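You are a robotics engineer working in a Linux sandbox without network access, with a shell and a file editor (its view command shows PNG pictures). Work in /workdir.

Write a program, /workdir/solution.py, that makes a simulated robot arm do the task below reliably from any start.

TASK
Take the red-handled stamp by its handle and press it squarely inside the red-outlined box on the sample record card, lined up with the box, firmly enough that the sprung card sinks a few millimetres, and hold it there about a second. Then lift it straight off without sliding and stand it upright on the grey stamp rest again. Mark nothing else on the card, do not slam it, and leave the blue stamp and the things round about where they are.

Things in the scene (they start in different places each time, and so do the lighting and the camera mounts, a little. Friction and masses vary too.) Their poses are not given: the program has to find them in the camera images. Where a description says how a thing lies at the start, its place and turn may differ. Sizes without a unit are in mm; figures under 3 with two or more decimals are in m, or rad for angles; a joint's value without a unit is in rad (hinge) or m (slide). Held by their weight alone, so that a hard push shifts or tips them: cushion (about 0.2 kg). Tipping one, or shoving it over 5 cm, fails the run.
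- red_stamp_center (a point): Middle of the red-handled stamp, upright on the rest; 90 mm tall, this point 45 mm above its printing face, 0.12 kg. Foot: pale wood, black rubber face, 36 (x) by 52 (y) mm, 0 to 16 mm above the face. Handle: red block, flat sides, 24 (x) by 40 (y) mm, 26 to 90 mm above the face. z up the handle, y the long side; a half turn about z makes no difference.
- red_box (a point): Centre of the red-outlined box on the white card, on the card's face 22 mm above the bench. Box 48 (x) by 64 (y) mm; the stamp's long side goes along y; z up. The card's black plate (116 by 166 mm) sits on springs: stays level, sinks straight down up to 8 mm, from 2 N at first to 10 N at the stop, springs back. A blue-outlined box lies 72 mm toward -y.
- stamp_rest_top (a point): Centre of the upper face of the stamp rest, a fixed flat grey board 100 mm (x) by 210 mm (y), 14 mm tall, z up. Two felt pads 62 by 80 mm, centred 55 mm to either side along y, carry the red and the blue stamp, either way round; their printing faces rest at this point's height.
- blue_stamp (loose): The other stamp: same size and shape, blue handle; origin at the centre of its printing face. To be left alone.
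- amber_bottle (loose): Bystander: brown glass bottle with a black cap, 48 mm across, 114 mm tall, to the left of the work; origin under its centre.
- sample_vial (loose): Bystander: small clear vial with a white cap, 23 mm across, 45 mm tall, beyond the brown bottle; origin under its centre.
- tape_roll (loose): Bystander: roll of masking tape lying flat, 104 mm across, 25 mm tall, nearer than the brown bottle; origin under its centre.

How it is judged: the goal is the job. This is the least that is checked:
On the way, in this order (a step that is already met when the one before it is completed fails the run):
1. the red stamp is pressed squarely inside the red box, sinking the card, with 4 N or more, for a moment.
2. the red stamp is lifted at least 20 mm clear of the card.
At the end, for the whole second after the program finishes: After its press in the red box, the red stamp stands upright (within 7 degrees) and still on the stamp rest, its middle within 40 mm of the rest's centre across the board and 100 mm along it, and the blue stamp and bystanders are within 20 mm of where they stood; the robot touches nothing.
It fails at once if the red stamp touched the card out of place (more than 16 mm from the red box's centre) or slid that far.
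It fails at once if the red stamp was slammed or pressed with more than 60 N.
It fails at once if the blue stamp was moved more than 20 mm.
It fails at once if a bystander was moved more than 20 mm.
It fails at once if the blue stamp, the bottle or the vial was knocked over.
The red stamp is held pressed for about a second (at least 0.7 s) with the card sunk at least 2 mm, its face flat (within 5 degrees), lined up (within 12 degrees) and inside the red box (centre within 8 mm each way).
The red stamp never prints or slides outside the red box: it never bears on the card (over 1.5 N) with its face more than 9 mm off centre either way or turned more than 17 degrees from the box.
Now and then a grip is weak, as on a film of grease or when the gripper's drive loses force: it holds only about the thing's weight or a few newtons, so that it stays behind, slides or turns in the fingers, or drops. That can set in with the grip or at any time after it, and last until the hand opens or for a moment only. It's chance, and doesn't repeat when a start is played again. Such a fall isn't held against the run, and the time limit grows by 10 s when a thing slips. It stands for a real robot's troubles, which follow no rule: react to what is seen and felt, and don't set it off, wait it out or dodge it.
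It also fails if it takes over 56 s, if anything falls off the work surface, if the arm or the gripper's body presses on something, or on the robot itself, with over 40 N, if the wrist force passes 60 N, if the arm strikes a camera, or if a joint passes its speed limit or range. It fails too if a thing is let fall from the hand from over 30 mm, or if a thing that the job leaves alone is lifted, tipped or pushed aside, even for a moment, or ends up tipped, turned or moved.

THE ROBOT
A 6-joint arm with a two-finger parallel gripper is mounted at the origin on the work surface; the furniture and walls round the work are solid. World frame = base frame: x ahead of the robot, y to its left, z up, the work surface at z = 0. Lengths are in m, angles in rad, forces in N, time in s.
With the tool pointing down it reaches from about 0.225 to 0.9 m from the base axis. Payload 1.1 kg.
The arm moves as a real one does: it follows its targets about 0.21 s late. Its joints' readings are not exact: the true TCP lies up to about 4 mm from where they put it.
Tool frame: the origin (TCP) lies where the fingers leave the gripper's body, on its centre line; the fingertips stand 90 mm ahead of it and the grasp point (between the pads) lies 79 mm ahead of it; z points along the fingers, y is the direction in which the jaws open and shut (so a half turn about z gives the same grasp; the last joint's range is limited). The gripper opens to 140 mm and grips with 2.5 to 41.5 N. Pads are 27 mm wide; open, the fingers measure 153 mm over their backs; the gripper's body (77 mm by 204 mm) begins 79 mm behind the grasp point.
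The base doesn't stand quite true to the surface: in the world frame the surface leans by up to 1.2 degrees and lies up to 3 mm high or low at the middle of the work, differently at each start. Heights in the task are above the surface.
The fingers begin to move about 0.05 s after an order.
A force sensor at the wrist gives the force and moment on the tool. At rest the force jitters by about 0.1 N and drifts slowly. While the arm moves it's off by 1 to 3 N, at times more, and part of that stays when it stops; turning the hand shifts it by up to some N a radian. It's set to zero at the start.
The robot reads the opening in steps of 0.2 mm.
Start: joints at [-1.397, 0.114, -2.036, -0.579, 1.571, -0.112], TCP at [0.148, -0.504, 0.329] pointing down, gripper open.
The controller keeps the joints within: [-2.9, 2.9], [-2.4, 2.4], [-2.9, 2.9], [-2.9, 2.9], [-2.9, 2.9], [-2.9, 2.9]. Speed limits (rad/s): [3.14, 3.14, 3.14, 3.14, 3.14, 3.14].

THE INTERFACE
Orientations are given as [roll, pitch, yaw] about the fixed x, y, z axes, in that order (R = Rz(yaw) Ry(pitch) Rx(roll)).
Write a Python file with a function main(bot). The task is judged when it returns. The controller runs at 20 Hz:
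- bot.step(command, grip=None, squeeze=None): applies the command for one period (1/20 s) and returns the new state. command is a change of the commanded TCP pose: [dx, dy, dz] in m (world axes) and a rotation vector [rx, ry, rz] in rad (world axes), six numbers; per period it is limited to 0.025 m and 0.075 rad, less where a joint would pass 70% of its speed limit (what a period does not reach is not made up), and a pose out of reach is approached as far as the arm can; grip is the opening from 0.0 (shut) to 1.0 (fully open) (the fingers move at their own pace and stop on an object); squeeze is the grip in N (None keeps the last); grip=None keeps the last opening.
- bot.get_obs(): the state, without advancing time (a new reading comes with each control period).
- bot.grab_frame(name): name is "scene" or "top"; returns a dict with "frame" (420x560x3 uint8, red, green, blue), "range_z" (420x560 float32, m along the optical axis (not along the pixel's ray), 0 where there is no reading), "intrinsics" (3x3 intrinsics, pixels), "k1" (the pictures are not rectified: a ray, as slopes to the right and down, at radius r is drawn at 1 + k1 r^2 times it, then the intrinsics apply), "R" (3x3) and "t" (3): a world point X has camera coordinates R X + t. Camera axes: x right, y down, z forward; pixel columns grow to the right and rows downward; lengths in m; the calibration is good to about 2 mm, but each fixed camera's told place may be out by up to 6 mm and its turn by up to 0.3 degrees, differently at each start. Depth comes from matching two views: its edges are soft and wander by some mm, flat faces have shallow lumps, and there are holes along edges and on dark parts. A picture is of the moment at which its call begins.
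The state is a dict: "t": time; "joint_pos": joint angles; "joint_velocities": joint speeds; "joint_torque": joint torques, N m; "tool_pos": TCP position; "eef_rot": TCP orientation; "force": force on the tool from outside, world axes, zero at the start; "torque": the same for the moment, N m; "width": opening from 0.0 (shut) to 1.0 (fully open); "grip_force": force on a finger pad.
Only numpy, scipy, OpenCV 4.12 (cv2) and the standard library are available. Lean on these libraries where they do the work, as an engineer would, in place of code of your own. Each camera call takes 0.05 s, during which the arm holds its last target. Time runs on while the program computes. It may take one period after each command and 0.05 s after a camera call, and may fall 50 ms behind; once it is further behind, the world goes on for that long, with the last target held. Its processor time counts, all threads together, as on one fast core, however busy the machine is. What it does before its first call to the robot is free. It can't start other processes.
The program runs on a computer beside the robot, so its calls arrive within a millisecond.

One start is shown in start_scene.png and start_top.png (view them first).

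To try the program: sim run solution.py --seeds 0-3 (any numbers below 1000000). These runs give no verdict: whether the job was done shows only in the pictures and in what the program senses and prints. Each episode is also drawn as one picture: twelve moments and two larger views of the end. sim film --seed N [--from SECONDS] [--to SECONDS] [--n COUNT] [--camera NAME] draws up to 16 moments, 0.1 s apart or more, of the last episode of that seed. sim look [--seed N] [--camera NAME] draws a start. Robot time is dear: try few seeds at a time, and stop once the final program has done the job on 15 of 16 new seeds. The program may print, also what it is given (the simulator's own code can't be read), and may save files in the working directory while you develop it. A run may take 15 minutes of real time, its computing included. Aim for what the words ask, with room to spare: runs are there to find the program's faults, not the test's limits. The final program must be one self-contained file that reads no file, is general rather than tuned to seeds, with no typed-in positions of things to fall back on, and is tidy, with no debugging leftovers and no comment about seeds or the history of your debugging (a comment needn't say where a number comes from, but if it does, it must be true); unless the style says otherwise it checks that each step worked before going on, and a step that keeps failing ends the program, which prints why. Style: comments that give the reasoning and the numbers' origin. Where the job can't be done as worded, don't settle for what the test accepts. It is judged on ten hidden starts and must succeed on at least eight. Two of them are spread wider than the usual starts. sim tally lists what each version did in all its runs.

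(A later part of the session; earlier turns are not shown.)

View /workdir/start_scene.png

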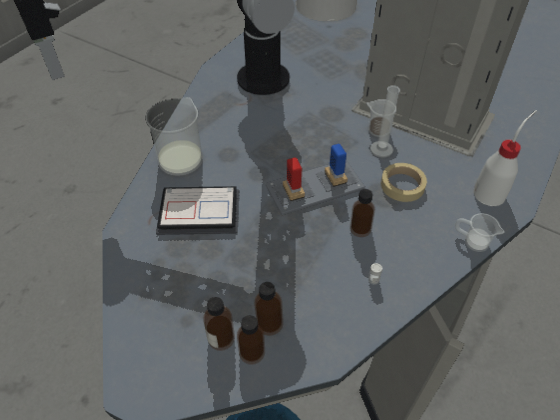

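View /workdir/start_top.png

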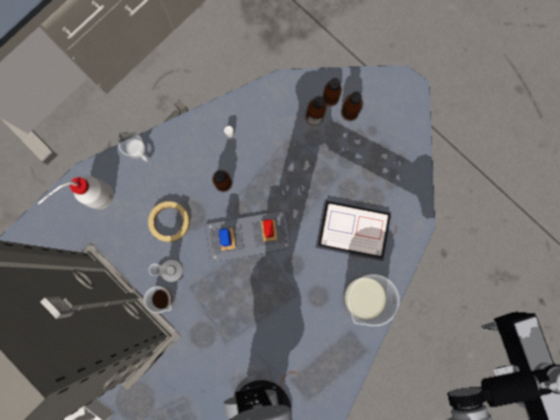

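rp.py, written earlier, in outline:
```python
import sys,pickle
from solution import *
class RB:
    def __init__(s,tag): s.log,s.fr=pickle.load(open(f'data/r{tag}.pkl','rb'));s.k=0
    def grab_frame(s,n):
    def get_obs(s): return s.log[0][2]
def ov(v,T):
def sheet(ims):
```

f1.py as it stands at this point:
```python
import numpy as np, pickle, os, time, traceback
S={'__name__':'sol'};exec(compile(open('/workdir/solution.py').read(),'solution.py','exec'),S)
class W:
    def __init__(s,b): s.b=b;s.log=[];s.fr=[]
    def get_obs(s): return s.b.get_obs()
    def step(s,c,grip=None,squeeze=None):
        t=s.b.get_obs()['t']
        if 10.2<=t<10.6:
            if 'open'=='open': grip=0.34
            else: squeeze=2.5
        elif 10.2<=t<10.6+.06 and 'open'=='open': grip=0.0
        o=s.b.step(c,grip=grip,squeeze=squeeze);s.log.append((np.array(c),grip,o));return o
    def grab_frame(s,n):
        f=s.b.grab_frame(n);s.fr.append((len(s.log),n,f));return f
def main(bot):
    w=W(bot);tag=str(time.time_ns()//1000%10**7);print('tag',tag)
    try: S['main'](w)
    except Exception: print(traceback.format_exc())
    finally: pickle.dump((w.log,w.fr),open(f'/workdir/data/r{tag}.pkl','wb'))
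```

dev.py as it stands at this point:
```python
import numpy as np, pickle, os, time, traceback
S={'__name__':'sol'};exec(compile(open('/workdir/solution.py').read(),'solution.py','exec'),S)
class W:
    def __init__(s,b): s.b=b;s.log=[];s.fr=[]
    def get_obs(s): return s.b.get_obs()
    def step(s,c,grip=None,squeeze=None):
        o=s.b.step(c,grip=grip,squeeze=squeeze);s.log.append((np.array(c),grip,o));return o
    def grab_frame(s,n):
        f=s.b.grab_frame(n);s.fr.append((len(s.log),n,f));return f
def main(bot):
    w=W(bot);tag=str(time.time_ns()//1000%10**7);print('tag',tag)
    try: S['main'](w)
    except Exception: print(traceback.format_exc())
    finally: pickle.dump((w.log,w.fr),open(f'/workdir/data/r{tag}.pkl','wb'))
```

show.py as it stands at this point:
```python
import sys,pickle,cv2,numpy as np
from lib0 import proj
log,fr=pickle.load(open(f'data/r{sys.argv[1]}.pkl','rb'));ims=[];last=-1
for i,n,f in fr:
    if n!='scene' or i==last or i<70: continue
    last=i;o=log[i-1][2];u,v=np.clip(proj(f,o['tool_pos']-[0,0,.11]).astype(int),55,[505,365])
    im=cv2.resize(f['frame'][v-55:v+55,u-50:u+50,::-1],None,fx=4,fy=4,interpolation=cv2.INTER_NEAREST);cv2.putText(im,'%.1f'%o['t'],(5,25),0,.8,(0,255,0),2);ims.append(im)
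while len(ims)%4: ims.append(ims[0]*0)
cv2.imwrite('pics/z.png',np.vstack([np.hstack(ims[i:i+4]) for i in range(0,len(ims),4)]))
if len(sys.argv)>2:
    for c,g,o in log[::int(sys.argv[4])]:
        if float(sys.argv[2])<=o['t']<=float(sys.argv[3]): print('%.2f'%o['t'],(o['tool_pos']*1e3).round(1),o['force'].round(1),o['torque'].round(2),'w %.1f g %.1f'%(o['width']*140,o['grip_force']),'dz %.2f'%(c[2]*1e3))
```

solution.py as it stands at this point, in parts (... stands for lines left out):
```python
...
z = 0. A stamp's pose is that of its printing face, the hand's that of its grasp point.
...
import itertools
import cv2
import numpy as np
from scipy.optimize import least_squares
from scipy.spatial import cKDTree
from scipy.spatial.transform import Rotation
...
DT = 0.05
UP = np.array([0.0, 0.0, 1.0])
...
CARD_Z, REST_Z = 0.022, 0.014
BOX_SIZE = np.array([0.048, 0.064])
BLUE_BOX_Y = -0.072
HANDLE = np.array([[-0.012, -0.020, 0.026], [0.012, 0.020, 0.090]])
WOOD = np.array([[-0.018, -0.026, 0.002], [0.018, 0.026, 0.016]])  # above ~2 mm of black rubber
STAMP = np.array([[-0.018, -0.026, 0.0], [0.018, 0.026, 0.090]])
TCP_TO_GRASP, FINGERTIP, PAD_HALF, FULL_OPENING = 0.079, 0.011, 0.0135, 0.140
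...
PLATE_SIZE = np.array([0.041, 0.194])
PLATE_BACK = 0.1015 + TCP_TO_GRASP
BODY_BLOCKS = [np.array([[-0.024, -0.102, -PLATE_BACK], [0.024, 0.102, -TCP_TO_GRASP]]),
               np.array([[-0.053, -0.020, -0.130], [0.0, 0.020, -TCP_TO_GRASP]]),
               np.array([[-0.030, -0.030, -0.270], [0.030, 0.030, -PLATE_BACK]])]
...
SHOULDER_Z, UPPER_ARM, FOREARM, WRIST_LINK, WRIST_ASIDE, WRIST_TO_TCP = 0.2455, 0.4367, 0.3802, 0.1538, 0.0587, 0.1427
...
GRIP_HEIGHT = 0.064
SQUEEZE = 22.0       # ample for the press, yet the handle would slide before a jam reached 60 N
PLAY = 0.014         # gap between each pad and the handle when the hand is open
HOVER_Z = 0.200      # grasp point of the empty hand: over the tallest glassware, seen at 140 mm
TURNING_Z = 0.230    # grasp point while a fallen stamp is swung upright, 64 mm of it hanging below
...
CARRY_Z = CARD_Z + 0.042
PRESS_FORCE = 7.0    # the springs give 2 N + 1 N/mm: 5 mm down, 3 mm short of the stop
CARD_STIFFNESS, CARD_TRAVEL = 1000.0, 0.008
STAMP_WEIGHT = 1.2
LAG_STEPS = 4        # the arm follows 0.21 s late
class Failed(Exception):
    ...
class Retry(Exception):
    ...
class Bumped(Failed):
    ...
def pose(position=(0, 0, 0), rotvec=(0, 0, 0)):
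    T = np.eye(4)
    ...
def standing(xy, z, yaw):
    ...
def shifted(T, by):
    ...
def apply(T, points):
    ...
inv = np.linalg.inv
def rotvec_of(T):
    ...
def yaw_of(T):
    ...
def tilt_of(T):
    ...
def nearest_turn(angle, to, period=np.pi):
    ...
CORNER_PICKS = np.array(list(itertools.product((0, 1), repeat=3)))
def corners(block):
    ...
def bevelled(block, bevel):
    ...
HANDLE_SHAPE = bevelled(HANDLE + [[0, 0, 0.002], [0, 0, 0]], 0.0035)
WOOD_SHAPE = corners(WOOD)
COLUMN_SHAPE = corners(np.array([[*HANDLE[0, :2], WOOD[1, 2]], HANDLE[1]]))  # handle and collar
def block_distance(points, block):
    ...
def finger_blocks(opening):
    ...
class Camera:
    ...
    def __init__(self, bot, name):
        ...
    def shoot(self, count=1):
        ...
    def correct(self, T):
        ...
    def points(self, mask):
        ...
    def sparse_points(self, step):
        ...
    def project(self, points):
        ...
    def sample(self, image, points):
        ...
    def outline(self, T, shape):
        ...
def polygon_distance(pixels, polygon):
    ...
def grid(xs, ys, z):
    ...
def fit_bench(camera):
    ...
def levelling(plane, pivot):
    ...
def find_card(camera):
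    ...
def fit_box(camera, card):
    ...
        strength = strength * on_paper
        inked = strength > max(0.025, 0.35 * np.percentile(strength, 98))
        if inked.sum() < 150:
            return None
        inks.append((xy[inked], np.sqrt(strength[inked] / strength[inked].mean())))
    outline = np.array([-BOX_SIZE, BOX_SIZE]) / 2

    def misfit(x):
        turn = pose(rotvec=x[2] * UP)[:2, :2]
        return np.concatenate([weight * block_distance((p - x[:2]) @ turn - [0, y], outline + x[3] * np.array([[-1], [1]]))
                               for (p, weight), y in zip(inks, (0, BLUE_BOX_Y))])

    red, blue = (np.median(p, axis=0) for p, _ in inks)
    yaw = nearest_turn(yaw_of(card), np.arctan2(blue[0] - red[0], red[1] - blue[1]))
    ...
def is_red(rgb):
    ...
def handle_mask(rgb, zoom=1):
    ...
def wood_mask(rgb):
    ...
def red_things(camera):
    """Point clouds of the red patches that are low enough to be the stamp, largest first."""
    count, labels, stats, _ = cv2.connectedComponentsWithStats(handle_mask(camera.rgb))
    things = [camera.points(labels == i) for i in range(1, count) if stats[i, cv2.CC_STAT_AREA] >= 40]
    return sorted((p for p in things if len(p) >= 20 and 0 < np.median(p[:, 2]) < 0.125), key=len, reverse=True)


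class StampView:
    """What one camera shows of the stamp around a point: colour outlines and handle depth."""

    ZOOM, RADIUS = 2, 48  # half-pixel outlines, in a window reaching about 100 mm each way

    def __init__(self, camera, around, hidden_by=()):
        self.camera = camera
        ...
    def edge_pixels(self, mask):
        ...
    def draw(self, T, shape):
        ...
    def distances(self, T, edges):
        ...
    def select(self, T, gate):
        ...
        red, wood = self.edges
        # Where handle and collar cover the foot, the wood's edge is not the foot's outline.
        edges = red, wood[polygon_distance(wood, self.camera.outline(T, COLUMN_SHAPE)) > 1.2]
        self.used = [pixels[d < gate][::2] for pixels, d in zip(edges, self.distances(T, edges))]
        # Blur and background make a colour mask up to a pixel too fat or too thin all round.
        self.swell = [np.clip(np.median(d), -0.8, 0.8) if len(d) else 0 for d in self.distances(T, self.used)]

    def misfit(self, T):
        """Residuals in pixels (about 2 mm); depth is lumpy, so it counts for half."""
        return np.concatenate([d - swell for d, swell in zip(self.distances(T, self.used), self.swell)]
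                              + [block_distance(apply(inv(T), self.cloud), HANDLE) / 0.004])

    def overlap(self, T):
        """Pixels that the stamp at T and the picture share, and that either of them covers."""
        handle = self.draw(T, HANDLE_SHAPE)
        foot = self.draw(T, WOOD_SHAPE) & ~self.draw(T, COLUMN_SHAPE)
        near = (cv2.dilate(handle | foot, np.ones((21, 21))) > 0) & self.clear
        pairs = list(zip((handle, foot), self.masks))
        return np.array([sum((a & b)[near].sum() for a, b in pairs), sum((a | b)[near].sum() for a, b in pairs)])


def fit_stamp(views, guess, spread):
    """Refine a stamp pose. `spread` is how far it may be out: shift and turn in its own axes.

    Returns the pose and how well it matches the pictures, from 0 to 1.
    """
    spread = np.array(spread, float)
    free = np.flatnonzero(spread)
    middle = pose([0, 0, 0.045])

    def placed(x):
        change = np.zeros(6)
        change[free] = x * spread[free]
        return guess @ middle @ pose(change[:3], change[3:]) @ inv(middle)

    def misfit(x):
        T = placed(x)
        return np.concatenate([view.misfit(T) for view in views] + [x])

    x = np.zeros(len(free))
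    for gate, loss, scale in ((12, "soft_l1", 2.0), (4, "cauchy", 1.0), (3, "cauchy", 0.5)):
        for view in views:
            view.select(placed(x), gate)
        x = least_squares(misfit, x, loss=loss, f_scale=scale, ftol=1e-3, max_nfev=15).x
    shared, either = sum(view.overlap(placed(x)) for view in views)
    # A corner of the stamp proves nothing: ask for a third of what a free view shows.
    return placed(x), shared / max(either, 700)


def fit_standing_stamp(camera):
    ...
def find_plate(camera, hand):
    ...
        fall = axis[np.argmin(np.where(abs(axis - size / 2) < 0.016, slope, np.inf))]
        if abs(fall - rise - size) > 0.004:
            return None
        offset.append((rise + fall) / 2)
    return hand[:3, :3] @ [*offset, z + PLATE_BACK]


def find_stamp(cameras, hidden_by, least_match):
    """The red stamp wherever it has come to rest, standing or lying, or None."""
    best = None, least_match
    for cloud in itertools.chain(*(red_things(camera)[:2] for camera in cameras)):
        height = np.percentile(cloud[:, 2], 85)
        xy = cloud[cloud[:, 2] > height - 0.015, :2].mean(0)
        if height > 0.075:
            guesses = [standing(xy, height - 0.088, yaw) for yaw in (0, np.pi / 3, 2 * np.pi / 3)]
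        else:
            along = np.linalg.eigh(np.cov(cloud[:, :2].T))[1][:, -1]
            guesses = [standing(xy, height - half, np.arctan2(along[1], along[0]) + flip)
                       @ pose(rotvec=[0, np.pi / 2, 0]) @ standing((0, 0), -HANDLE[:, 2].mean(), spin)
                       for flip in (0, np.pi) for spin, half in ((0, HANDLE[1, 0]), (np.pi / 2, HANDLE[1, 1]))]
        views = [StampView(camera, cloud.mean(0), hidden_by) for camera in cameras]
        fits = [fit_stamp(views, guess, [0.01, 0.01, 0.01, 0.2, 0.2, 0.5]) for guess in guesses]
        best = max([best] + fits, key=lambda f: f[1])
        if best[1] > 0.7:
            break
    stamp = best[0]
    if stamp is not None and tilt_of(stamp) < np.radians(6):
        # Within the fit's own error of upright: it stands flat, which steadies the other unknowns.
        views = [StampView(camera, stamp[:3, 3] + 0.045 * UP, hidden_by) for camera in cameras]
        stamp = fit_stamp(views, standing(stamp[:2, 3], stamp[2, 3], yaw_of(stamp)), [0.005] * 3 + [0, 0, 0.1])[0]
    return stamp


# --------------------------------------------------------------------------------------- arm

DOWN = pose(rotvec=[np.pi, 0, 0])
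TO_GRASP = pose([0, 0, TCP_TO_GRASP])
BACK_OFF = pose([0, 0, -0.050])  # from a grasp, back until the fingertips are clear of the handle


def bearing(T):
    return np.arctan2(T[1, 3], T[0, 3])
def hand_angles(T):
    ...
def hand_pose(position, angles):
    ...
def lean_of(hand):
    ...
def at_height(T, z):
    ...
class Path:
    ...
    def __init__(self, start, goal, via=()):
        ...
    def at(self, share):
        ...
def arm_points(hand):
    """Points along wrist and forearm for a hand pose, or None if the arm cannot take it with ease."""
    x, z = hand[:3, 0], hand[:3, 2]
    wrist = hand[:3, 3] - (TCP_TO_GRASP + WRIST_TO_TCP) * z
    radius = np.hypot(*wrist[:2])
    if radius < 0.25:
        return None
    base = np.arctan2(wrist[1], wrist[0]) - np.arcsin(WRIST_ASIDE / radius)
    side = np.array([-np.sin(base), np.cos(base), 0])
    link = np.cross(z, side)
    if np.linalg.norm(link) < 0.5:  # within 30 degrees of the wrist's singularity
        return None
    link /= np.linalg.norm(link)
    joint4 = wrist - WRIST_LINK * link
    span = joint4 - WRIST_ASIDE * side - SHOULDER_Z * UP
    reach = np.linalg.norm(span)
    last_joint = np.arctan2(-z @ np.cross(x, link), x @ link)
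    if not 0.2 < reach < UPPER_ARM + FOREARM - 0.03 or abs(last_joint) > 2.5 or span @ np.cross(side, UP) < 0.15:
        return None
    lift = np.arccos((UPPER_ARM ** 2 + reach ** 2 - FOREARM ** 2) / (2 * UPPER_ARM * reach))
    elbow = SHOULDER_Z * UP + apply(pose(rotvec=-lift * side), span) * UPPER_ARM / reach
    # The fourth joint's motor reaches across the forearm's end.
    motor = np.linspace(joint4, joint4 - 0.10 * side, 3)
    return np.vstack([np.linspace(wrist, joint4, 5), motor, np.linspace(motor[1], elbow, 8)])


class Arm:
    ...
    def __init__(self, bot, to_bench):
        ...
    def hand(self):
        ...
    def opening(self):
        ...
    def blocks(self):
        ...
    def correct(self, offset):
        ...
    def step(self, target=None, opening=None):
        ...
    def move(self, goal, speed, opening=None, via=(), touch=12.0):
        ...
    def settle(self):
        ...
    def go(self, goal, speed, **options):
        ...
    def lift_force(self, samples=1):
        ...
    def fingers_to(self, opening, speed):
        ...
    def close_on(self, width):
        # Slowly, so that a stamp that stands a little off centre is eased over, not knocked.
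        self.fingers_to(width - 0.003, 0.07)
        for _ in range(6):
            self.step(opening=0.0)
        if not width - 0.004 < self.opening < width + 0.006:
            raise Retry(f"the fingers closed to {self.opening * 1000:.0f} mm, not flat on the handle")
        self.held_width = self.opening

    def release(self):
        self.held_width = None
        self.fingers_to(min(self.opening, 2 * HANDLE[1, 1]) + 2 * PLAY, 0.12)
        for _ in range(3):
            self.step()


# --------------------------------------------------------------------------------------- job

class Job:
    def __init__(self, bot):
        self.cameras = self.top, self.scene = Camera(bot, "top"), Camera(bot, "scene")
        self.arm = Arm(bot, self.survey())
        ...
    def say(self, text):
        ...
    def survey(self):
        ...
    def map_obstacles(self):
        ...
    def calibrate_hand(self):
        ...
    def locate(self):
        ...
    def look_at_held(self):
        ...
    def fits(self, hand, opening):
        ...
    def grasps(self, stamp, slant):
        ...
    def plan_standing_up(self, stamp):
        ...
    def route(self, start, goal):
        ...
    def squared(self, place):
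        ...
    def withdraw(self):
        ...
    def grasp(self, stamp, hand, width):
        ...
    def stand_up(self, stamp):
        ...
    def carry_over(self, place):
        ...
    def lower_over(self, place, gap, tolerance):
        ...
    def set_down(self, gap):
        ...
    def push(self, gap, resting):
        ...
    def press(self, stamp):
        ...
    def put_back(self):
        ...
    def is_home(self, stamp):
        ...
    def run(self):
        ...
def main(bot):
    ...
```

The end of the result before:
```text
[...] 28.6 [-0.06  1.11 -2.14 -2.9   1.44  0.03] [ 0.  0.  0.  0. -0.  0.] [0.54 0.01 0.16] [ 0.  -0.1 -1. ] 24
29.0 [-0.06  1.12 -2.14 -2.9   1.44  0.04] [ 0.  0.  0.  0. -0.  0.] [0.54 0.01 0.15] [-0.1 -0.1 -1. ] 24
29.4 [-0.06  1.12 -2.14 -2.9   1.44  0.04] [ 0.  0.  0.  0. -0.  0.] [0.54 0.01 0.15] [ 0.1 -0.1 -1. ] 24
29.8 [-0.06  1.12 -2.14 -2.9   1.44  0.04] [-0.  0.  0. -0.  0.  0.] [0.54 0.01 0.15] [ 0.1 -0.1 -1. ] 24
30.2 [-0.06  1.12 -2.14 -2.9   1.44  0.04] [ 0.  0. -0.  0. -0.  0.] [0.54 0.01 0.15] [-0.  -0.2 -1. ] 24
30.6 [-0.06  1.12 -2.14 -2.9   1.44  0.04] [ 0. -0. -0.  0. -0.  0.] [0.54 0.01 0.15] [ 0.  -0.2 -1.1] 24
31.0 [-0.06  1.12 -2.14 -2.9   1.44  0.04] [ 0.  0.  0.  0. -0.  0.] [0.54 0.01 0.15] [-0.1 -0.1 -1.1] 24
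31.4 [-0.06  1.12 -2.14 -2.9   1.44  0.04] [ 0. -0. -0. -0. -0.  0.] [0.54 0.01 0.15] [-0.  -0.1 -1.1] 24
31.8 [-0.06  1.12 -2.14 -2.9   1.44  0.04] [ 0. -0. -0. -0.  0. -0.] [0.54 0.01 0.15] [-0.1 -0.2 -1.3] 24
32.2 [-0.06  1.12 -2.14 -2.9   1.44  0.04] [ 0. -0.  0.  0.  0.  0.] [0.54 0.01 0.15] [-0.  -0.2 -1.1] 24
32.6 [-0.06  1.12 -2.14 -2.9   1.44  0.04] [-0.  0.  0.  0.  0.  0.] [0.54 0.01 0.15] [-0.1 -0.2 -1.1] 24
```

```bash
cd /workdir; cat > rp2.py <<'E'
from rp import *
import time
ims=[]
for tag in sys.argv[1:]:
    b,j=setup(tag)
    while b.k<len(b.fr):
        if b.fr[b.k][1]!='top': b.k+=1;continue
        j.arm.state=b.log[b.fr[b.k][0]-1][2]
        for c in j.cameras: c.shoot(2)
        t=time.process_time();T=find_stamp(j.cameras,j.arm.blocks(),.3);print(T[:3,3]*1e3,np.degrees(tilt_of(T)),T[2,:3]*100,apply(T,corners(HANDLE))[:,2].min(),apply(T,corners(WOOD))[:,2].min(),time.process_time()-t)
        for c in j.cameras:
            v=StampView(c,apply(T,.04*UP),j.arm.blocks());ims.append(ov(v,T));o=v.overlap(T);print('  ',o[0]/o[1],block_distance(apply(inv(T),v.cloud),HANDLE)*1e3)
sheet(ims)
E
python3 rp2.py 6399752
```

View /workdir/pics/z.png

```text
[611.9 -58.2  22. ] 81.65079241829956 [-0.4 98.9 14.5] 0.005923678122282519 -0.0035217170719243733 0.599129917
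   0.7433574879227053 [ -9.1 -10.1  -4.8  -8.4 -11.3  -3.4  -7.   -8.1  -4.1  -8.   -4.7  -2.9
  -9.1  -4.9  -6.   -2.7  -3.8  -6.9  -5.9  -4.   -7.7  -9.1  -4.8  -4.
  -2.1  -2.9  -1.4  -3.3  -2.8]
   0.8448091330717089 [-3.3 -0.3 -2.2 -4.4 -4.8 -4.2 -6.4 -6.3 -6.2 -4.9 -7.3 -7.1 -8.4 -8.3
 -8.1 -8.  -7.9 -7.8 -7.6 -7.5 -7.3 -5.3 -5.5 -3.8 -3.7 -3.8 -3.7 -3.8
 -2.8 -2.6]
```

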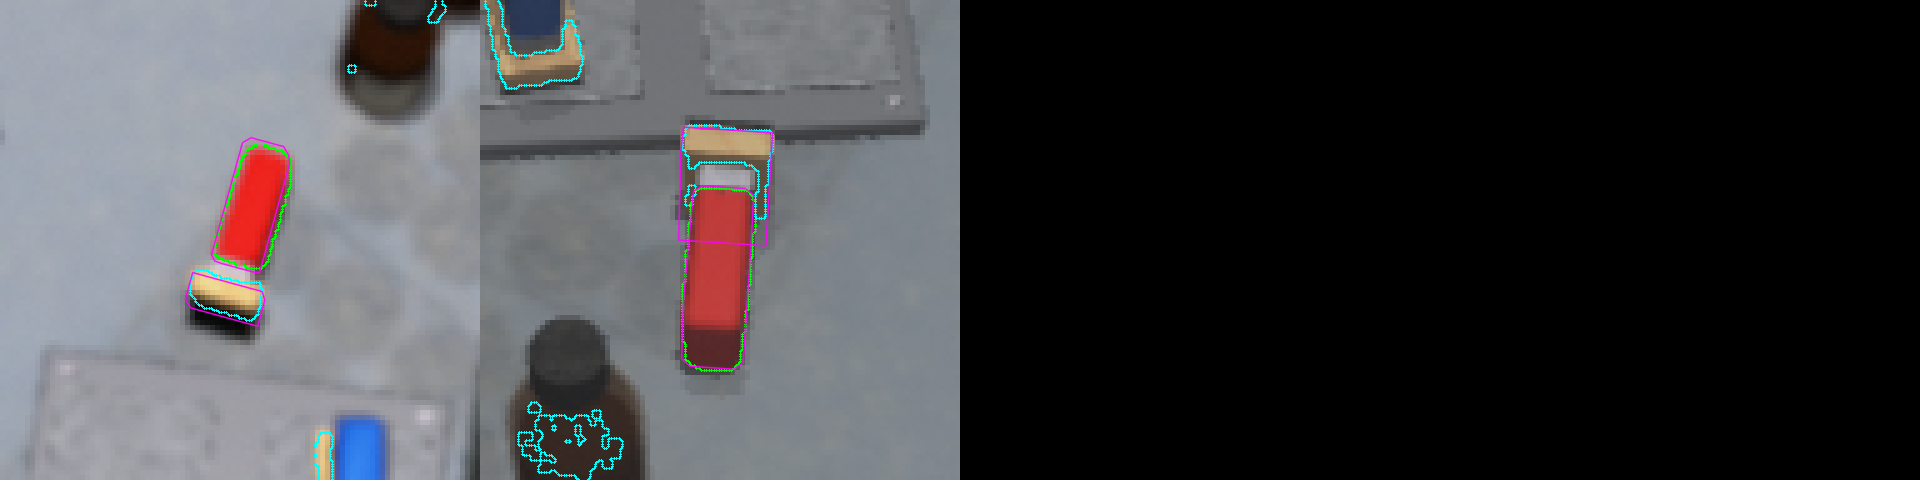

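```bash
cd /workdir; cat > ed.py <<'E'
s=open('/workdir/solution.py').read()
def rep(a,b):
    global s
    assert s.count(a)==1,(s.count(a),a);s=s.replace(a,b)
def between(a,b,new):
    global s
    i=s.index(a);j=s.index(b,i);s=s[:i]+new+s[j:]
def save(): open('/workdir/solution.py','w').write(s)
E
python3 - <<'E'
from ed import *
between("    def misfit(self, T):","    def overlap(",'''    def misfit(self, T, tolerance):
        """Residuals of the outlines in pixels (about 2 mm) and of the depth, which counts for half."""
        outlines = np.concatenate([d - swell for d, swell in zip(self.distances(T, self.used), self.swell)])
        eye = inv(self.camera.extrinsic @ T)[:3, 3]
        rays = apply(inv(T), self.cloud) - eye
        # A ray enters the handle where it has passed the nearer face of all three pairs.
        entry = ((HANDLE[:, None] - eye) / rays).min(0).max(1)
        depth = (entry - 1) * np.linalg.norm(rays, axis=1) / 0.004
        return np.r_[softened(outlines, tolerance), softened(depth, 1.5)]

''')
rep("class StampView:",'''def softened(residuals, scale):
    """Residuals whose squares are the Cauchy loss, so that outliers hardly pull."""
    return np.sign(residuals) * scale * np.sqrt(np.log1p((residuals / scale) ** 2))


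class StampView:''')
between("    def misfit(x):\n        T = placed(x)","    shared, either",'''    def misfit(x, tolerance):
        T = placed(x)
        return np.concatenate([view.misfit(T, tolerance) for view in views] + [x])

    x = np.zeros(len(free))
    for gate, tolerance in ((12, 3.0), (4, 1.0), (3, 0.5)):  # pixels, from coarse to fine
        for view in views:
            view.select(placed(x), gate)
        x = least_squares(misfit, x, args=(tolerance,), ftol=1e-3, max_nfev=15).x
''')
between("def find_stamp(","# -------------------------------------------------------------------------------------",'''def find_stamp(cameras, hidden_by, least_match):
    """The red stamp wherever it has come to rest, standing, lying or propped up, or None."""
    best = None, least_match
    for cloud in itertools.chain(*(red_things(camera)[:2] for camera in cameras)):
        height = np.percentile(cloud[:, 2], 85)
        xy = cloud[cloud[:, 2] > height - 0.015, :2].mean(0)
        # Each guess is a way to rest on a flat surface, with its pivot under the handle's middle.
        if height > 0.07:
            guesses = [(standing(xy, height - 0.088, yaw), np.eye(4)) for yaw in (0, np.pi / 3, 2 * np.pi / 3)]
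        else:
            along = np.linalg.eigh(np.cov(cloud[:, :2].T))[1][:, -1]
            # The foot juts 6 mm beyond the handle, 74 mm from its end: a lying stamp slopes by 0.08.
            guesses = [(standing(xy, height - half, np.arctan2(along[1], along[0]) + flip),
                        pose(rotvec=[0, np.pi / 2 + 0.08, 0]) @ standing((0, 0), -HANDLE[:, 2].mean(), spin))
                       for flip in (0, np.pi) for spin, half in ((0, HANDLE[1, 0]), (np.pi / 2, HANDLE[1, 1]))]
        views = [StampView(camera, cloud.mean(0), hidden_by) for camera in cameras]
        flat, match = max((fit_stamp(views, place @ lie, [0.01, 0.01, 0.01, 0, 0, 0.5], place) for place, lie in guesses),
                          key=lambda fit: fit[1])
        starts = [flat] if match > 0.7 else [flat] + [place @ lie for place, lie in guesses]
        propped, propped_match = max((fit_stamp(views, start, [0.01] * 3 + [0.3] * 3) for start in starts),
                                     key=lambda fit: fit[1])
        # The freer fit always does a little better, so it has to win clearly.
        found = (propped, propped_match) if propped_match > match + 0.05 else (flat, match)
        best = max(best, found, key=lambda fit: fit[1])
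        if best[1] > 0.7:
            break
    return best[0]


''')
rep('''def fit_stamp(views, guess, spread):
    """Refine a stamp pose. `spread` is how far it may be out: shift and turn in its own axes.

    Returns the pose and how well it matches the pictures, from 0 to 1.''','''def fit_stamp(views, guess, spread, pivot=None):
    """Refine a stamp pose; returns it and how well it matches the pictures, from 0 to 1.

    `spread` is how far the guess may be out, shift and turn, in the frame `pivot`: by default the
    stamp's own axes about its middle. A zero holds that coordinate fixed.''')
rep("    middle = pose([0, 0, 0.045])\n","    pivot = guess @ pose(0.045 * UP) if pivot is None else pivot\n    on_pivot = inv(pivot) @ guess\n")
rep("return guess @ middle @ pose(change[:3], change[3:]) @ inv(middle)","return pivot @ pose(change[:3], change[3:]) @ on_pivot")
rep('''    # The fourth joint's motor''','''    if link @ (joint4 - WRIST_ASIDE * side - elbow) < FOREARM * np.cos(2.5):  # as for the last joint: 0.4 rad in hand
        return None
    # The fourth joint's motor''')
save()
E
python3 rp2.py 6399752; python3 t1.py | grep -v '^  '; python3 rp.py 7061712 1011588 1007028 1001710 1003895 2>/dev/null
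```

```text
[607.3 -56.8  27. ] 94.58366236104659 [-0.  99.7 -8. ] -0.0001768195045805318 -0.00024394238867746568 0.560938572
   0.5584148224395266 [-3.4  0.9 -4.8  0.1 -2.5 -3.4  0.1  1.9 -4.1  0.3  4.  -2.9 -1.   2.4
 -1.7  4.3  2.3 -0.8 -0.1 -4.  -2.  -6.5 -1.5  0.1 -2.1  0.8  1.3 -3.3
 -2.8]
   0.8615664845173042 [-0.8  3.3  1.6 -0.4 -0.2  1.  -1.  -0.3  0.5  2.6  0.3  1.2 -0.1 -0.5
  1.4 -0.4  0.6 -0.4 -0.9 -0.7  0.6  0.7 -2.   0.1 -1.4 -0.8 -0.1  0.5
 -1.   0.7]
0 [-8.2  7.2 -0.1  2.4  0.6 -0.6] 0.1 0.04 0.4
1 [ 8.3 -2.8  0.   4.1 -3.1  0.3] 0.08 0.04 0.39
2 [ 4.3 -4.5 -0.3  5.5  1.7  2.6] 0.09 0.03 0.36
3 [ 2.3 -4.5 -0.1  2.4 -0.7 -3.1] 0.08 0.03 0.33
4 [-0.8  3.  -0.4  2.8 -1.8 -6.2] 0.07 0.03 0.31
5 [-2.5  4.2 -0.7  6.4 -0.1  0.1] 0.08 0.03 0.35
6 [-1.9 -2.  -0.3  2.2  1.9 -1.2] 0.08 0.04 0.34
7 [ 6.3 -3.7  0.3  4.2 -0.  -5.3] 0.09 0.04 0.38
8 [ 8.9 -2.1 -0.2  0.8  0.1  0.2] 0.08 0.03 0.35
9 [-6.9 -1.7  0.2  2.7 -0.1  2.6] 0.08 0.03 0.35
12.3 [ 1.4  0.5 -1.5] [0.  0.5 0. ] 0.89 | 12.3 [ 1.9  0.6 -1.4] [0. 0. 0.] 0.88 | 29 0.0002
13.6 [ 1.9  0.3 -0.6] [-0.   0.8 -0. ] 0.88 | 13.6 [ 2.7  1.1 -0.7] [-0. -0.  0.] 0.86 | 29 0.0001
20.8 [-0.9 -0.1 -1.1] [-0.   2.1  0. ] 0.88 | 20.8 [ 1.2  0.  -0.7] [0. 0. 0.] 0.86 | 29 0.0003
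22.2 [ 1.1  1.  -1.4] [-0.  -0.6  0. ] 0.86 | 22.2 [ 0.6  1.2 -1.4] [-0. -0.  0.] 0.88 | 30 0.0
11.7 [-1.5 -0.7 -1.7] [-0.   0.7 -0. ] 0.86 | 11.7 [-0.8 -0.5 -1.4] [-0.  0. -0.] 0.84 | 30 -0.0002
13.1 [-0.7 -0.6 -1.9] [ 0.  -0.3  0. ] 0.84 | 13.1 [-0.9 -0.6 -1.8] [ 0. -0.  0.] 0.84 | 30 -0.0005
19.6 [ 0.1  1.6 -0.7] [0.  0.1 0. ] 0.84 | 19.6 [ 0.2  1.6 -0.7] [ 0.  0. -0.] 0.84 | 29 -0.0001
21.5 [-0.5  1.9 -1.6] [-0. -0.  0.] 0.85 | 21.5 [-0.4  1.9 -1.5] [-0. -0.  0.] 0.85 | 30 -0.0
13.6 [-2.6  1.1 -3.7] [-0.   2.1  0. ] 0.88 | 13.6 [-0.3  1.7 -3.3] [0. 0. 0.] 0.84 | 30 -0.0001
15.0 [-2.5  1.  -3.9] [-0.   1.7  0. ] 0.88 | 15.0 [-0.7  1.4 -3.4] [-0. -0.  0.] 0.85 | 30 0.0002
22.7 [-1.5  1.7 -1.5] [ 0.  -0.6  0. ] 0.84 | 22.7 [-2.1  1.6 -1.4] [0. 0. 0.] 0.84 | 30 -0.0001
24.6 [-1.8  1.3 -1.7] [-0.  -0.3 -0. ] 0.85 | 24.6 [-2.   1.3 -1.6] [ 0. -0. -0.] 0.86 | 28 -0.0003
12.2 [-2.2 -1.5 -0.3] [-0.  -1.3  0. ] 0.83 | 12.2 [-3.4 -1.5 -0.6] [0. 0. 0.] 0.85 | 29 -0.0
13.7 [-0.9 -1.1  0.4] [ 0.  -2.2  0. ] 0.84 | 13.7 [-3.  -0.8 -0.4] [ 0.  0. -0.] 0.87 | 30 -0.0001
20.6 [-1.8 -1.5  0.6] [-0.   0.1  0. ] 0.87 | 20.6 [-1.7 -1.5  0.6] [-0.  0.  0.] 0.87 | 29 0.0003
22.4 [-1.6 -1.9 -0.4] [-0.  -0.7 -0. ] 0.86 | 22.4 [-2.2 -1.9 -0.4] [-0.  0. -0.] 0.87 | 29 -0.0004
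12.9 [-0.6 -0.9  0.6] [ 0.  -0.6 -0. ] 0.83 | 12.9 [-1.1 -1.   0.4] [ 0.  0. -0.] 0.84 | 30 -0.0002
14.4 [-2.  -1.2 -0.3] [0.  0.9 0. ] 0.84 | 14.4 [-1.1 -1.1  0.1] [0. 0. 0.] 0.82 | 29 0.0001
21.4 [-3.  -0.1 -0.3] [0.  0.1 0. ] 0.85 | 21.4 [-2.8 -0.1 -0.2] [0. 0. 0.] 0.85 | 29 -0.0002
23.1 [-3.3  0.  -0.7] [-0.  0. -0.] 0.85 | 23.1 [-3.2 -0.2 -0.6] [-0.  0. -0.] 0.85 | 30 -0.0001
```

```bash
cd /workdir; python3 - <<'E'
from ed import *
rep("        if not width - 0.004 < self.opening < width + 0.006:","        if abs(self.opening - width) > 0.0025:  # a handle jammed 7 degrees askew is this much wider")
save()
E
sim run f1.py --seeds 4;  sim run dev.py --seeds 5-10 | grep -v -e '->' -e route -e plate -e drawn
```

```text
seed 4: ran (16.77 s, 0.68 s of it while the program computed)
  peaks (forces smoothed over 0.04 s; joint_speed as a share of its limit): {'wrist_N': 2.5, 'joint_speed': 0.37}
  printed:
    tag 9299936
      3.5 s  plate [array([-5. ,  0.1,  2. ]), array([-5.5,  1.1,  3. ])]
      9.7 s  route [ 0.537 -0.013] [[0.619, -0.121, 0.128]] [ 0.541 -0.308]
     10.8 s  the stamp has left the fingers
     14.9 s  stamp [ 67.3 -35.9  13.6] tilt 94.6
    stopped: there is no room for the hand to take the stamp and stand it up
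seed 4 drawn, picture: /workdir/pics/film_22_4.png
1 run
seed 5: ran (25.42 s, 0.22 s of it while the program computed)
  peaks (forces smoothed over 0.04 s; joint_speed as a share of its limit): {'wrist_N': 6.86, 'joint_speed': 0.4}
  printed:
    tag 1836398
     11.5 s  held [ 0.9  0.4 -0.5] [ 0.   0.6 -0. ] m 0.88 0.87
     13.0 s  held [-1.4  0.5  1. ] [ 0.   0.6 -0. ] m 0.88 0.88
     13.0 s  err [-1.2  1.2  9.9]
     15.3 s  pressed at 7.1 N, 4.7 mm past the card's face
     19.0 s  held [-0.4 -0.5 -0.1] [ 0.   0.1 -0. ] m 0.90 0.90
     20.7 s  held [ 0.1  0.  -0.9] [ 0.   0.3 -0. ] m 0.90 0.90
     20.7 s  err [-0.   0.7  6.2]
     22.1 s  touch at 8.4 gap 6.2
     22.7 s  stamp [ 0.1 -0.3 -1.1] tilt 0.0
     24.1 s  done: the box is stamped and the stamp stands on its rest
seed 6: ran (27.98 s, 0.18 s of it while the program computed)
  peaks (forces smoothed over 0.04 s; joint_speed as a share of its limit): {'wrist_N': 9.11, 'joint_speed': 0.37}
  printed:
    tag 1892078
     13.1 s  held [ 0.6 -1.6 -3.5] [ 0.   2.4 -0. ] m 0.87 0.91
     14.4 s  held [0.5 0.4 0.1] [-0.  -0.1  0. ] m 0.87 0.87
     14.4 s  err [ 1.  -0.2  9.6]
     16.8 s  pressed at 7.1 N, 5.0 mm past the card's face
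     21.6 s  held [-1.9 -0.2 -1.3] [-0.  -0.2  0. ] m 0.85 0.85
     23.3 s  held [-1.3  0.4 -0.6] [ 0.   1.1 -0. ] m 0.84 0.86
     23.3 s  err [0.4 0.  7.1]
     24.7 s  touch at 8.4 gap 7.1
     25.3 s  stamp [-0.1  0.2 -0.6] tilt 0.0
     26.7 s  done: the box is stamped and the stamp stands on its rest
seed 7: ran (27.04 s, 0.14 s of it while the program computed)
  peaks (forces smoothed over 0.04 s; joint_speed as a share of its limit): {'wrist_N': 11.59, 'joint_speed': 0.37}
  printed:
    tag 1851729
     11.6 s  held [-1.  -0.4  0.1] [ 0.   1.2 -0. ] m 0.84 0.83
     13.1 s  held [ 0.6 -0.7  0.2] [ 0.  -0.7  0. ] m 0.86 0.87
     13.1 s  err [-0.7 -0.2  9.8]
     15.7 s  pressed at 7.0 N, 7.8 mm past the card's face
     20.5 s  held [0.6 1.1 1.3] [ 0.  -0.4  0. ] m 0.84 0.85
     22.3 s  held [ 1.   0.  -0.2] [-0.  -1.3 -0. ] m 0.85 0.88
     22.3 s  err [-0.9  0.6  7.5]
     23.7 s  touch at 9.2 gap 7.5
     24.4 s  stamp [ 0.2 -0.3 -1.1] tilt 0.0
     25.7 s  done: the box is stamped and the stamp stands on its rest
seed 8: ran (29.9 s, 0.2 s of it while the program computed)
  peaks (forces smoothed over 0.04 s; joint_speed as a share of its limit): {'wrist_N': 7.1, 'joint_speed': 0.37}
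  printed:
    tag 1836232
     14.0 s  held [1.9 0.8 0.8] [ 0.  -0.8  0. ] m 0.86 0.85
     15.4 s  held [-0.8 -0.5 -0.3] [ 0.   0.7 -0. ] m 0.88 0.89
     15.4 s  err [ 0.5 -0.9  9.4]
     17.8 s  pressed at 7.0 N, 5.8 mm past the card's face
     23.2 s  held [-1.2  0.8 -2.1] [-0.  -0.9  0. ] m 0.77 0.76
     24.9 s  held [ 2.6 -0.8  2.5] [-0.  -0.4  0. ] m 0.83 0.83
     24.9 s  err [ 2.7 -1.2  9.8]
     26.6 s  touch at 10.8 gap 9.8
     27.2 s  stamp [ 2.7 -0.3 -0. ] tilt 0.0
     28.6 s  done: the box is stamped and the stamp stands on its rest
seed 9: ran (25.16 s, 0.11 s of it while the program computed)
  peaks (forces smoothed over 0.04 s; joint_speed as a share of its limit): {'wrist_N': 7.96, 'joint_speed': 0.37}
  printed:
    tag 4991002
     11.3 s  held [-0.8  0.3  1.2] [-0.   0.2  0. ] m 0.88 0.87
     12.8 s  held [ 0.5 -0.3 -0.7] [-0. -0. -0.] m 0.90 0.90
     12.8 s  err [-0.2 -0.1  8.8]
     15.1 s  pressed at 7.1 N, 6.7 mm past the card's face
     18.7 s  held [-0.9  0.1 -0.9] [ 0.   0.8 -0. ] m 0.87 0.86
     20.4 s  held [-1.5  0.6  0.6] [-0.   0.7 -0. ] m 0.88 0.86
     20.4 s  err [-1.2  1.2  7.9]
     21.9 s  touch at 9.6 gap 7.9
     22.5 s  stamp [ 1.6 -1.2 -0.2] tilt 0.0
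     23.9 s  done: the box is stamped and the stamp stands on its rest
seed 10: ran (24.18 s, 0.13 s of it while the program computed)
  peaks (forces smoothed over 0.04 s; joint_speed as a share of its limit): {'wrist_N': 8.91, 'joint_speed': 0.37}
  printed:
    tag 855279
     11.7 s  held [ -0.1  -0.2 -11.7] [-0.  -1.4 -0. ] m 0.88 0.89
     12.9 s  held [-0.5 -0.4 -0.3] [0.  0.4 0. ] m 0.87 0.87
     12.9 s  err [-0.7  0.   8.7]
     15.2 s  pressed at 7.1 N, 5.2 mm past the card's face
     17.9 s  held [-0.1  0.2 -0. ] [-0.  -0.4  0. ] m 0.85 0.85
     19.6 s  held [ 0.6 -0.5  0.7] [ 0.  -1.1  0. ] m 0.84 0.85
     19.6 s  err [-1.1  0.2  8. ]
     20.9 s  touch at 8.0 gap 8.0
     21.6 s  stamp [0.4 0.1 0.5] tilt 0.0
     22.9 s  done: the box is stamped and the stamp stands on its rest
6 run
```

```bash
cd /workdir; python3 show.py 855279 6.5 11.8 3 | cut -c1-110; cat > pl.py <<'E'
from rp import *
import time,collections
rng=np.random.default_rng(0);cnt=collections.Counter();TT=[]
for tag in '9299936 1011588 1007028 1001710 1836398 1892078 1851729 1836232 4991002 855279'.split():
    b,j=setup(tag);j.arm.target=j.arm.hand;r=j.route(j.home[:2,3],j.box[:2,3]);P=Path(j.home,j.box,r);res=[]
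    while len(res)<10:
        xy=P.at(rng.uniform()).T[3,:2]+rng.normal(0,.03,2);k=rng.integers(2)
        T=standing(xy,HANDLE[1,k]+.0026,rng.uniform(0,6.28))@pose(rotvec=[0,np.pi/2+.08,0])@standing((0,0),-.058,k*np.pi/2)
        if block_distance(apply(inv(T),j.obstacles),STAMP).min()<.002: continue
        t=time.process_time()
        try:
            h,w,p=j.plan_standing_up(T);g=p@inv(T)@h;res.append('%d/%d%s'%(np.degrees(lean_of(h)),np.degrees(lean_of(g)),'h' if p[2,3]>.01 else 'b'));cnt[res[-1][-1]]+=1
        except Failed:
            n=sum(len(j.grasps(T,s)) for s in np.radians([45,60,75,90]));res.append('FAIL%d'%n);cnt['nograsp' if n==0 else 'noplace']+=1
        TT.append(time.process_time()-t)
    print(tag,res)
print(cnt,np.percentile(TT,[50,90,100])*1000)
E
python3 pl.py
```

```text
6.63 [ 466.1 -179.   176.7] [ 0.9  1.  -0.3] [-0.01 -0.01 -0.  ] w 68.0 g 0.0 dz -3.11
6.78 [ 465.7 -178.8  164.8] [-0.  -0.3  0.2] [ 0.01 -0.   -0.01] w 68.0 g 0.0 dz -0.48
6.93 [ 465.6 -178.8  158.7] [-0.  -0.2  0.1] [-0.02  0.01 -0.01] w 68.0 g 0.0 dz 0.00
7.08 [ 465.8 -178.9  157.6] [-0.1  0.1 -0.1] [-0.01  0.02  0.01] w 68.0 g 0.0 dz 0.00
7.23 [ 465.8 -178.9  157.3] [ 0.  -0.1 -0.1] [-0.02 -0.   -0.02] w 68.0 g 0.0 dz 0.00
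7.38 [ 465.8 -178.8  157.1] [0.  0.1 0.1] [-0.   -0.01 -0.03] w 59.6 g 0.0 dz 0.00
7.53 [ 465.8 -178.6  156.9] [-0.   0.1  0.3] [-0.01  0.01  0.  ] w 49.3 g 0.0 dz 0.00
7.68 [ 465.8 -178.5  156.8] [-0.  -0.1  0.4] [-0.03  0.04  0.01] w 40.1 g 22.0 dz 0.00
7.83 [ 465.7 -178.5  156.8] [-0.2 -0.1  0.2] [-0.03 -0.01 -0.01] w 40.1 g 22.0 dz 0.00
7.98 [ 465.8 -178.5  156.8] [ 0.  -0.   0.6] [ 0.   -0.02 -0.01] w 40.1 g 5.9 dz 0.49
8.13 [ 465.7 -178.5  157. ] [ 0.6  0.1 -0.4] [-0.05 -0.16  0.  ] w 40.1 g 5.8 dz 3.16
8.28 [ 465.  -178.1  161.4] [ 0.1  0.1 -0.4] [-0.03 -0.14 -0.01] w 40.1 g 5.8 dz 4.76
8.43 [ 465.3 -178.3  172.9] [-0.4  0.1 -1.4] [ 0.01 -0.01  0.01] w 40.1 g 22.0 dz 4.76
8.58 [ 466.2 -178.8  187.3] [-0.7 -0.4 -1.1] [-0.01  0.01 -0.01] w 40.1 g 22.0 dz 3.16
8.73 [ 466.6 -179.   199.4] [-0.2  0.1 -1.6] [ 0.02 -0.01  0.  ] w 40.1 g 22.0 dz 0.49
8.88 [ 466.7 -179.   205.6] [-0.5  0.2 -1.4] [-0.02 -0.01 -0.01] w 40.1 g 22.0 dz 0.00
9.03 [ 466.5 -178.9  206.7] [ 0.   0.1 -1.5] [-0.01  0.01 -0.  ] w 40.1 g 22.0 dz 0.00
9.18 [ 466.5 -178.9  207. ] [ 0.2 -0.2 -1.6] [ 0.   -0.01  0.  ] w 40.1 g 22.0 dz 0.01
9.33 [ 466.5 -178.8  207.4] [ 0.1 -0.8 -2. ] [-0.02  0.    0.  ] w 40.1 g 22.0 dz 0.02
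9.48 [ 466.7 -176.8  208. ] [-0.3 -1.6 -2.2] [-0.02 -0.01 -0.01] w 40.1 g 22.0 dz 0.02
9.63 [ 465.9 -172.2  207.8] [ 0.2  0.8 -1.2] [-0.02 -0.03  0.01] w 40.1 g 22.0 dz 0.03
9.78 [ 465.1 -165.7  207.9] [-0.2 -1.1 -1.4] [-0.01 -0.01 -0.02] w 40.1 g 22.0 dz 0.04
9.93 [ 464.  -157.4  208. ] [-0.9 -0.6 -1.6] [-0.   -0.    0.01] w 40.1 g 22.0 dz 0.05
10.08 [ 462.8 -147.6  208.2] [-1.1 -1.8 -1.3] [-0.   -0.02  0.01] w 40.1 g 22.0 dz 0.05
10.23 [ 461.4 -136.8  208.3] [-1.3 -1.  -0.9] [ 0.01 -0.01 -0.01] w 40.1 g 22.0 dz 0.05
10.38 [ 460.  -125.4  208.5] [ 1.7 -0.6 -1.6] [ 0.01 -0.01 -0.01] w 40.1 g 22.0 dz 0.05
10.53 [ 458.5 -113.8  208.6] [ 0.5 -1.8 -2.6] [-0.01 -0.04  0.03] w 40.1 g 22.0 dz 0.05
10.68 [ 457.1 -102.7  208.8] [-1.3 -1.5 -1.6] [ 0.01 -0.    0.02] w 40.1 g 22.0 dz 0.04
10.83 [455.9 -92.6 208.9] [-1.2 -0.7 -2.4] [ 0.02 -0.02  0.03] w 40.1 g 22.0 dz 0.03
10.98 [454.8 -83.7 209. ] [ 0.4  0.9 -2.7] [-0.02 -0.01  0.02] w 40.1 g 22.0 dz 0.02
11.13 [453.9 -76.6 209.1] [ 1.1 -0.4 -0.4] [ 0.02 -0.    0.02] w 40.1 g 22.0 dz 0.02
11.28 [453.2 -71.6 209.2] [ 0.  -0.6 -1.5] [ 0.03 -0.    0.03] w 40.1 g 22.0 dz 0.01
11.43 [452.9 -68.8 209.2] [-0.1 -0.1 -1.5] [0.02 0.   0.01] w 40.1 g 22.0 dz 0.00
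11.58 [452.6 -67.8 209.1] [ 0.3 -0.5 -1.3] [ 0.03 -0.    0.  ] w 40.1 g 22.0 dz 0.00
11.73 [452.5 -67.6 209. ] [ 0.1 -0.4 -1.4] [ 0.01 -0.01  0.02] w 40.1 g 22.0 dz 0.00
9299936 ['FAIL0', 'FAIL0', '49/45h', 'FAIL0', 'FAIL2', '49/44h', 'FAIL0', '19/75b', '49/44h', 'FAIL0']
1011588 ['19/75h', '49/45h', '4/89b', '49/45h', '49/45h', '49/45h', '49/44h', '49/45h', '19/75h', '19/75h']
1007028 ['FAIL2', '49/44h', '49/44h', '34/60h', '34/59h', '49/45h', '34/60h', '49/44h', 'FAIL2', '34/60h']
1001710 ['49/45h', '19/74h', 'FAIL0', 'FAIL0', 'FAIL1', 'FAIL0', '59/35h', 'FAIL0', '4/89h', '49/45h']
1836398 ['19/74b', '4/90b', '49/44h', 'FAIL1', '49/45h', '4/89b', '49/44h', '49/45h', '49/45h', '49/44h']
1892078 ['FAIL0', 'FAIL3', 'FAIL1', 'FAIL1', '19/74b', '34/59b', 'FAIL0', 'FAIL0', 'FAIL0', 'FAIL0']
1851729 ['34/59h', '49/45h', '4/89h', '19/74h', '34/59h', '49/45h', '4/89h', 'FAIL0', '49/45h', '34/59h']
1836232 ['FAIL0', '4/89b', '4/89b', 'FAIL0', '4/89b', 'FAIL2', '34/60b', 'FAIL2', 'FAIL0', 'FAIL1']
4991002 ['49/45h', '4/89h', 'FAIL0', 'FAIL0', 'FAIL0', '19/74h', 'FAIL0', '4/89h', '4/89h', '4/90h']
855279 ['FAIL0', 'FAIL0', '19/75h', '19/75h', '49/45h', '19/74h', 'FAIL1', 'FAIL0', 'FAIL0', 'FAIL0']
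Counter({'h': 50, 'nograsp': 27, 'noplace': 12, 'b': 11}) [ 81.3 212.9 426.1]
```

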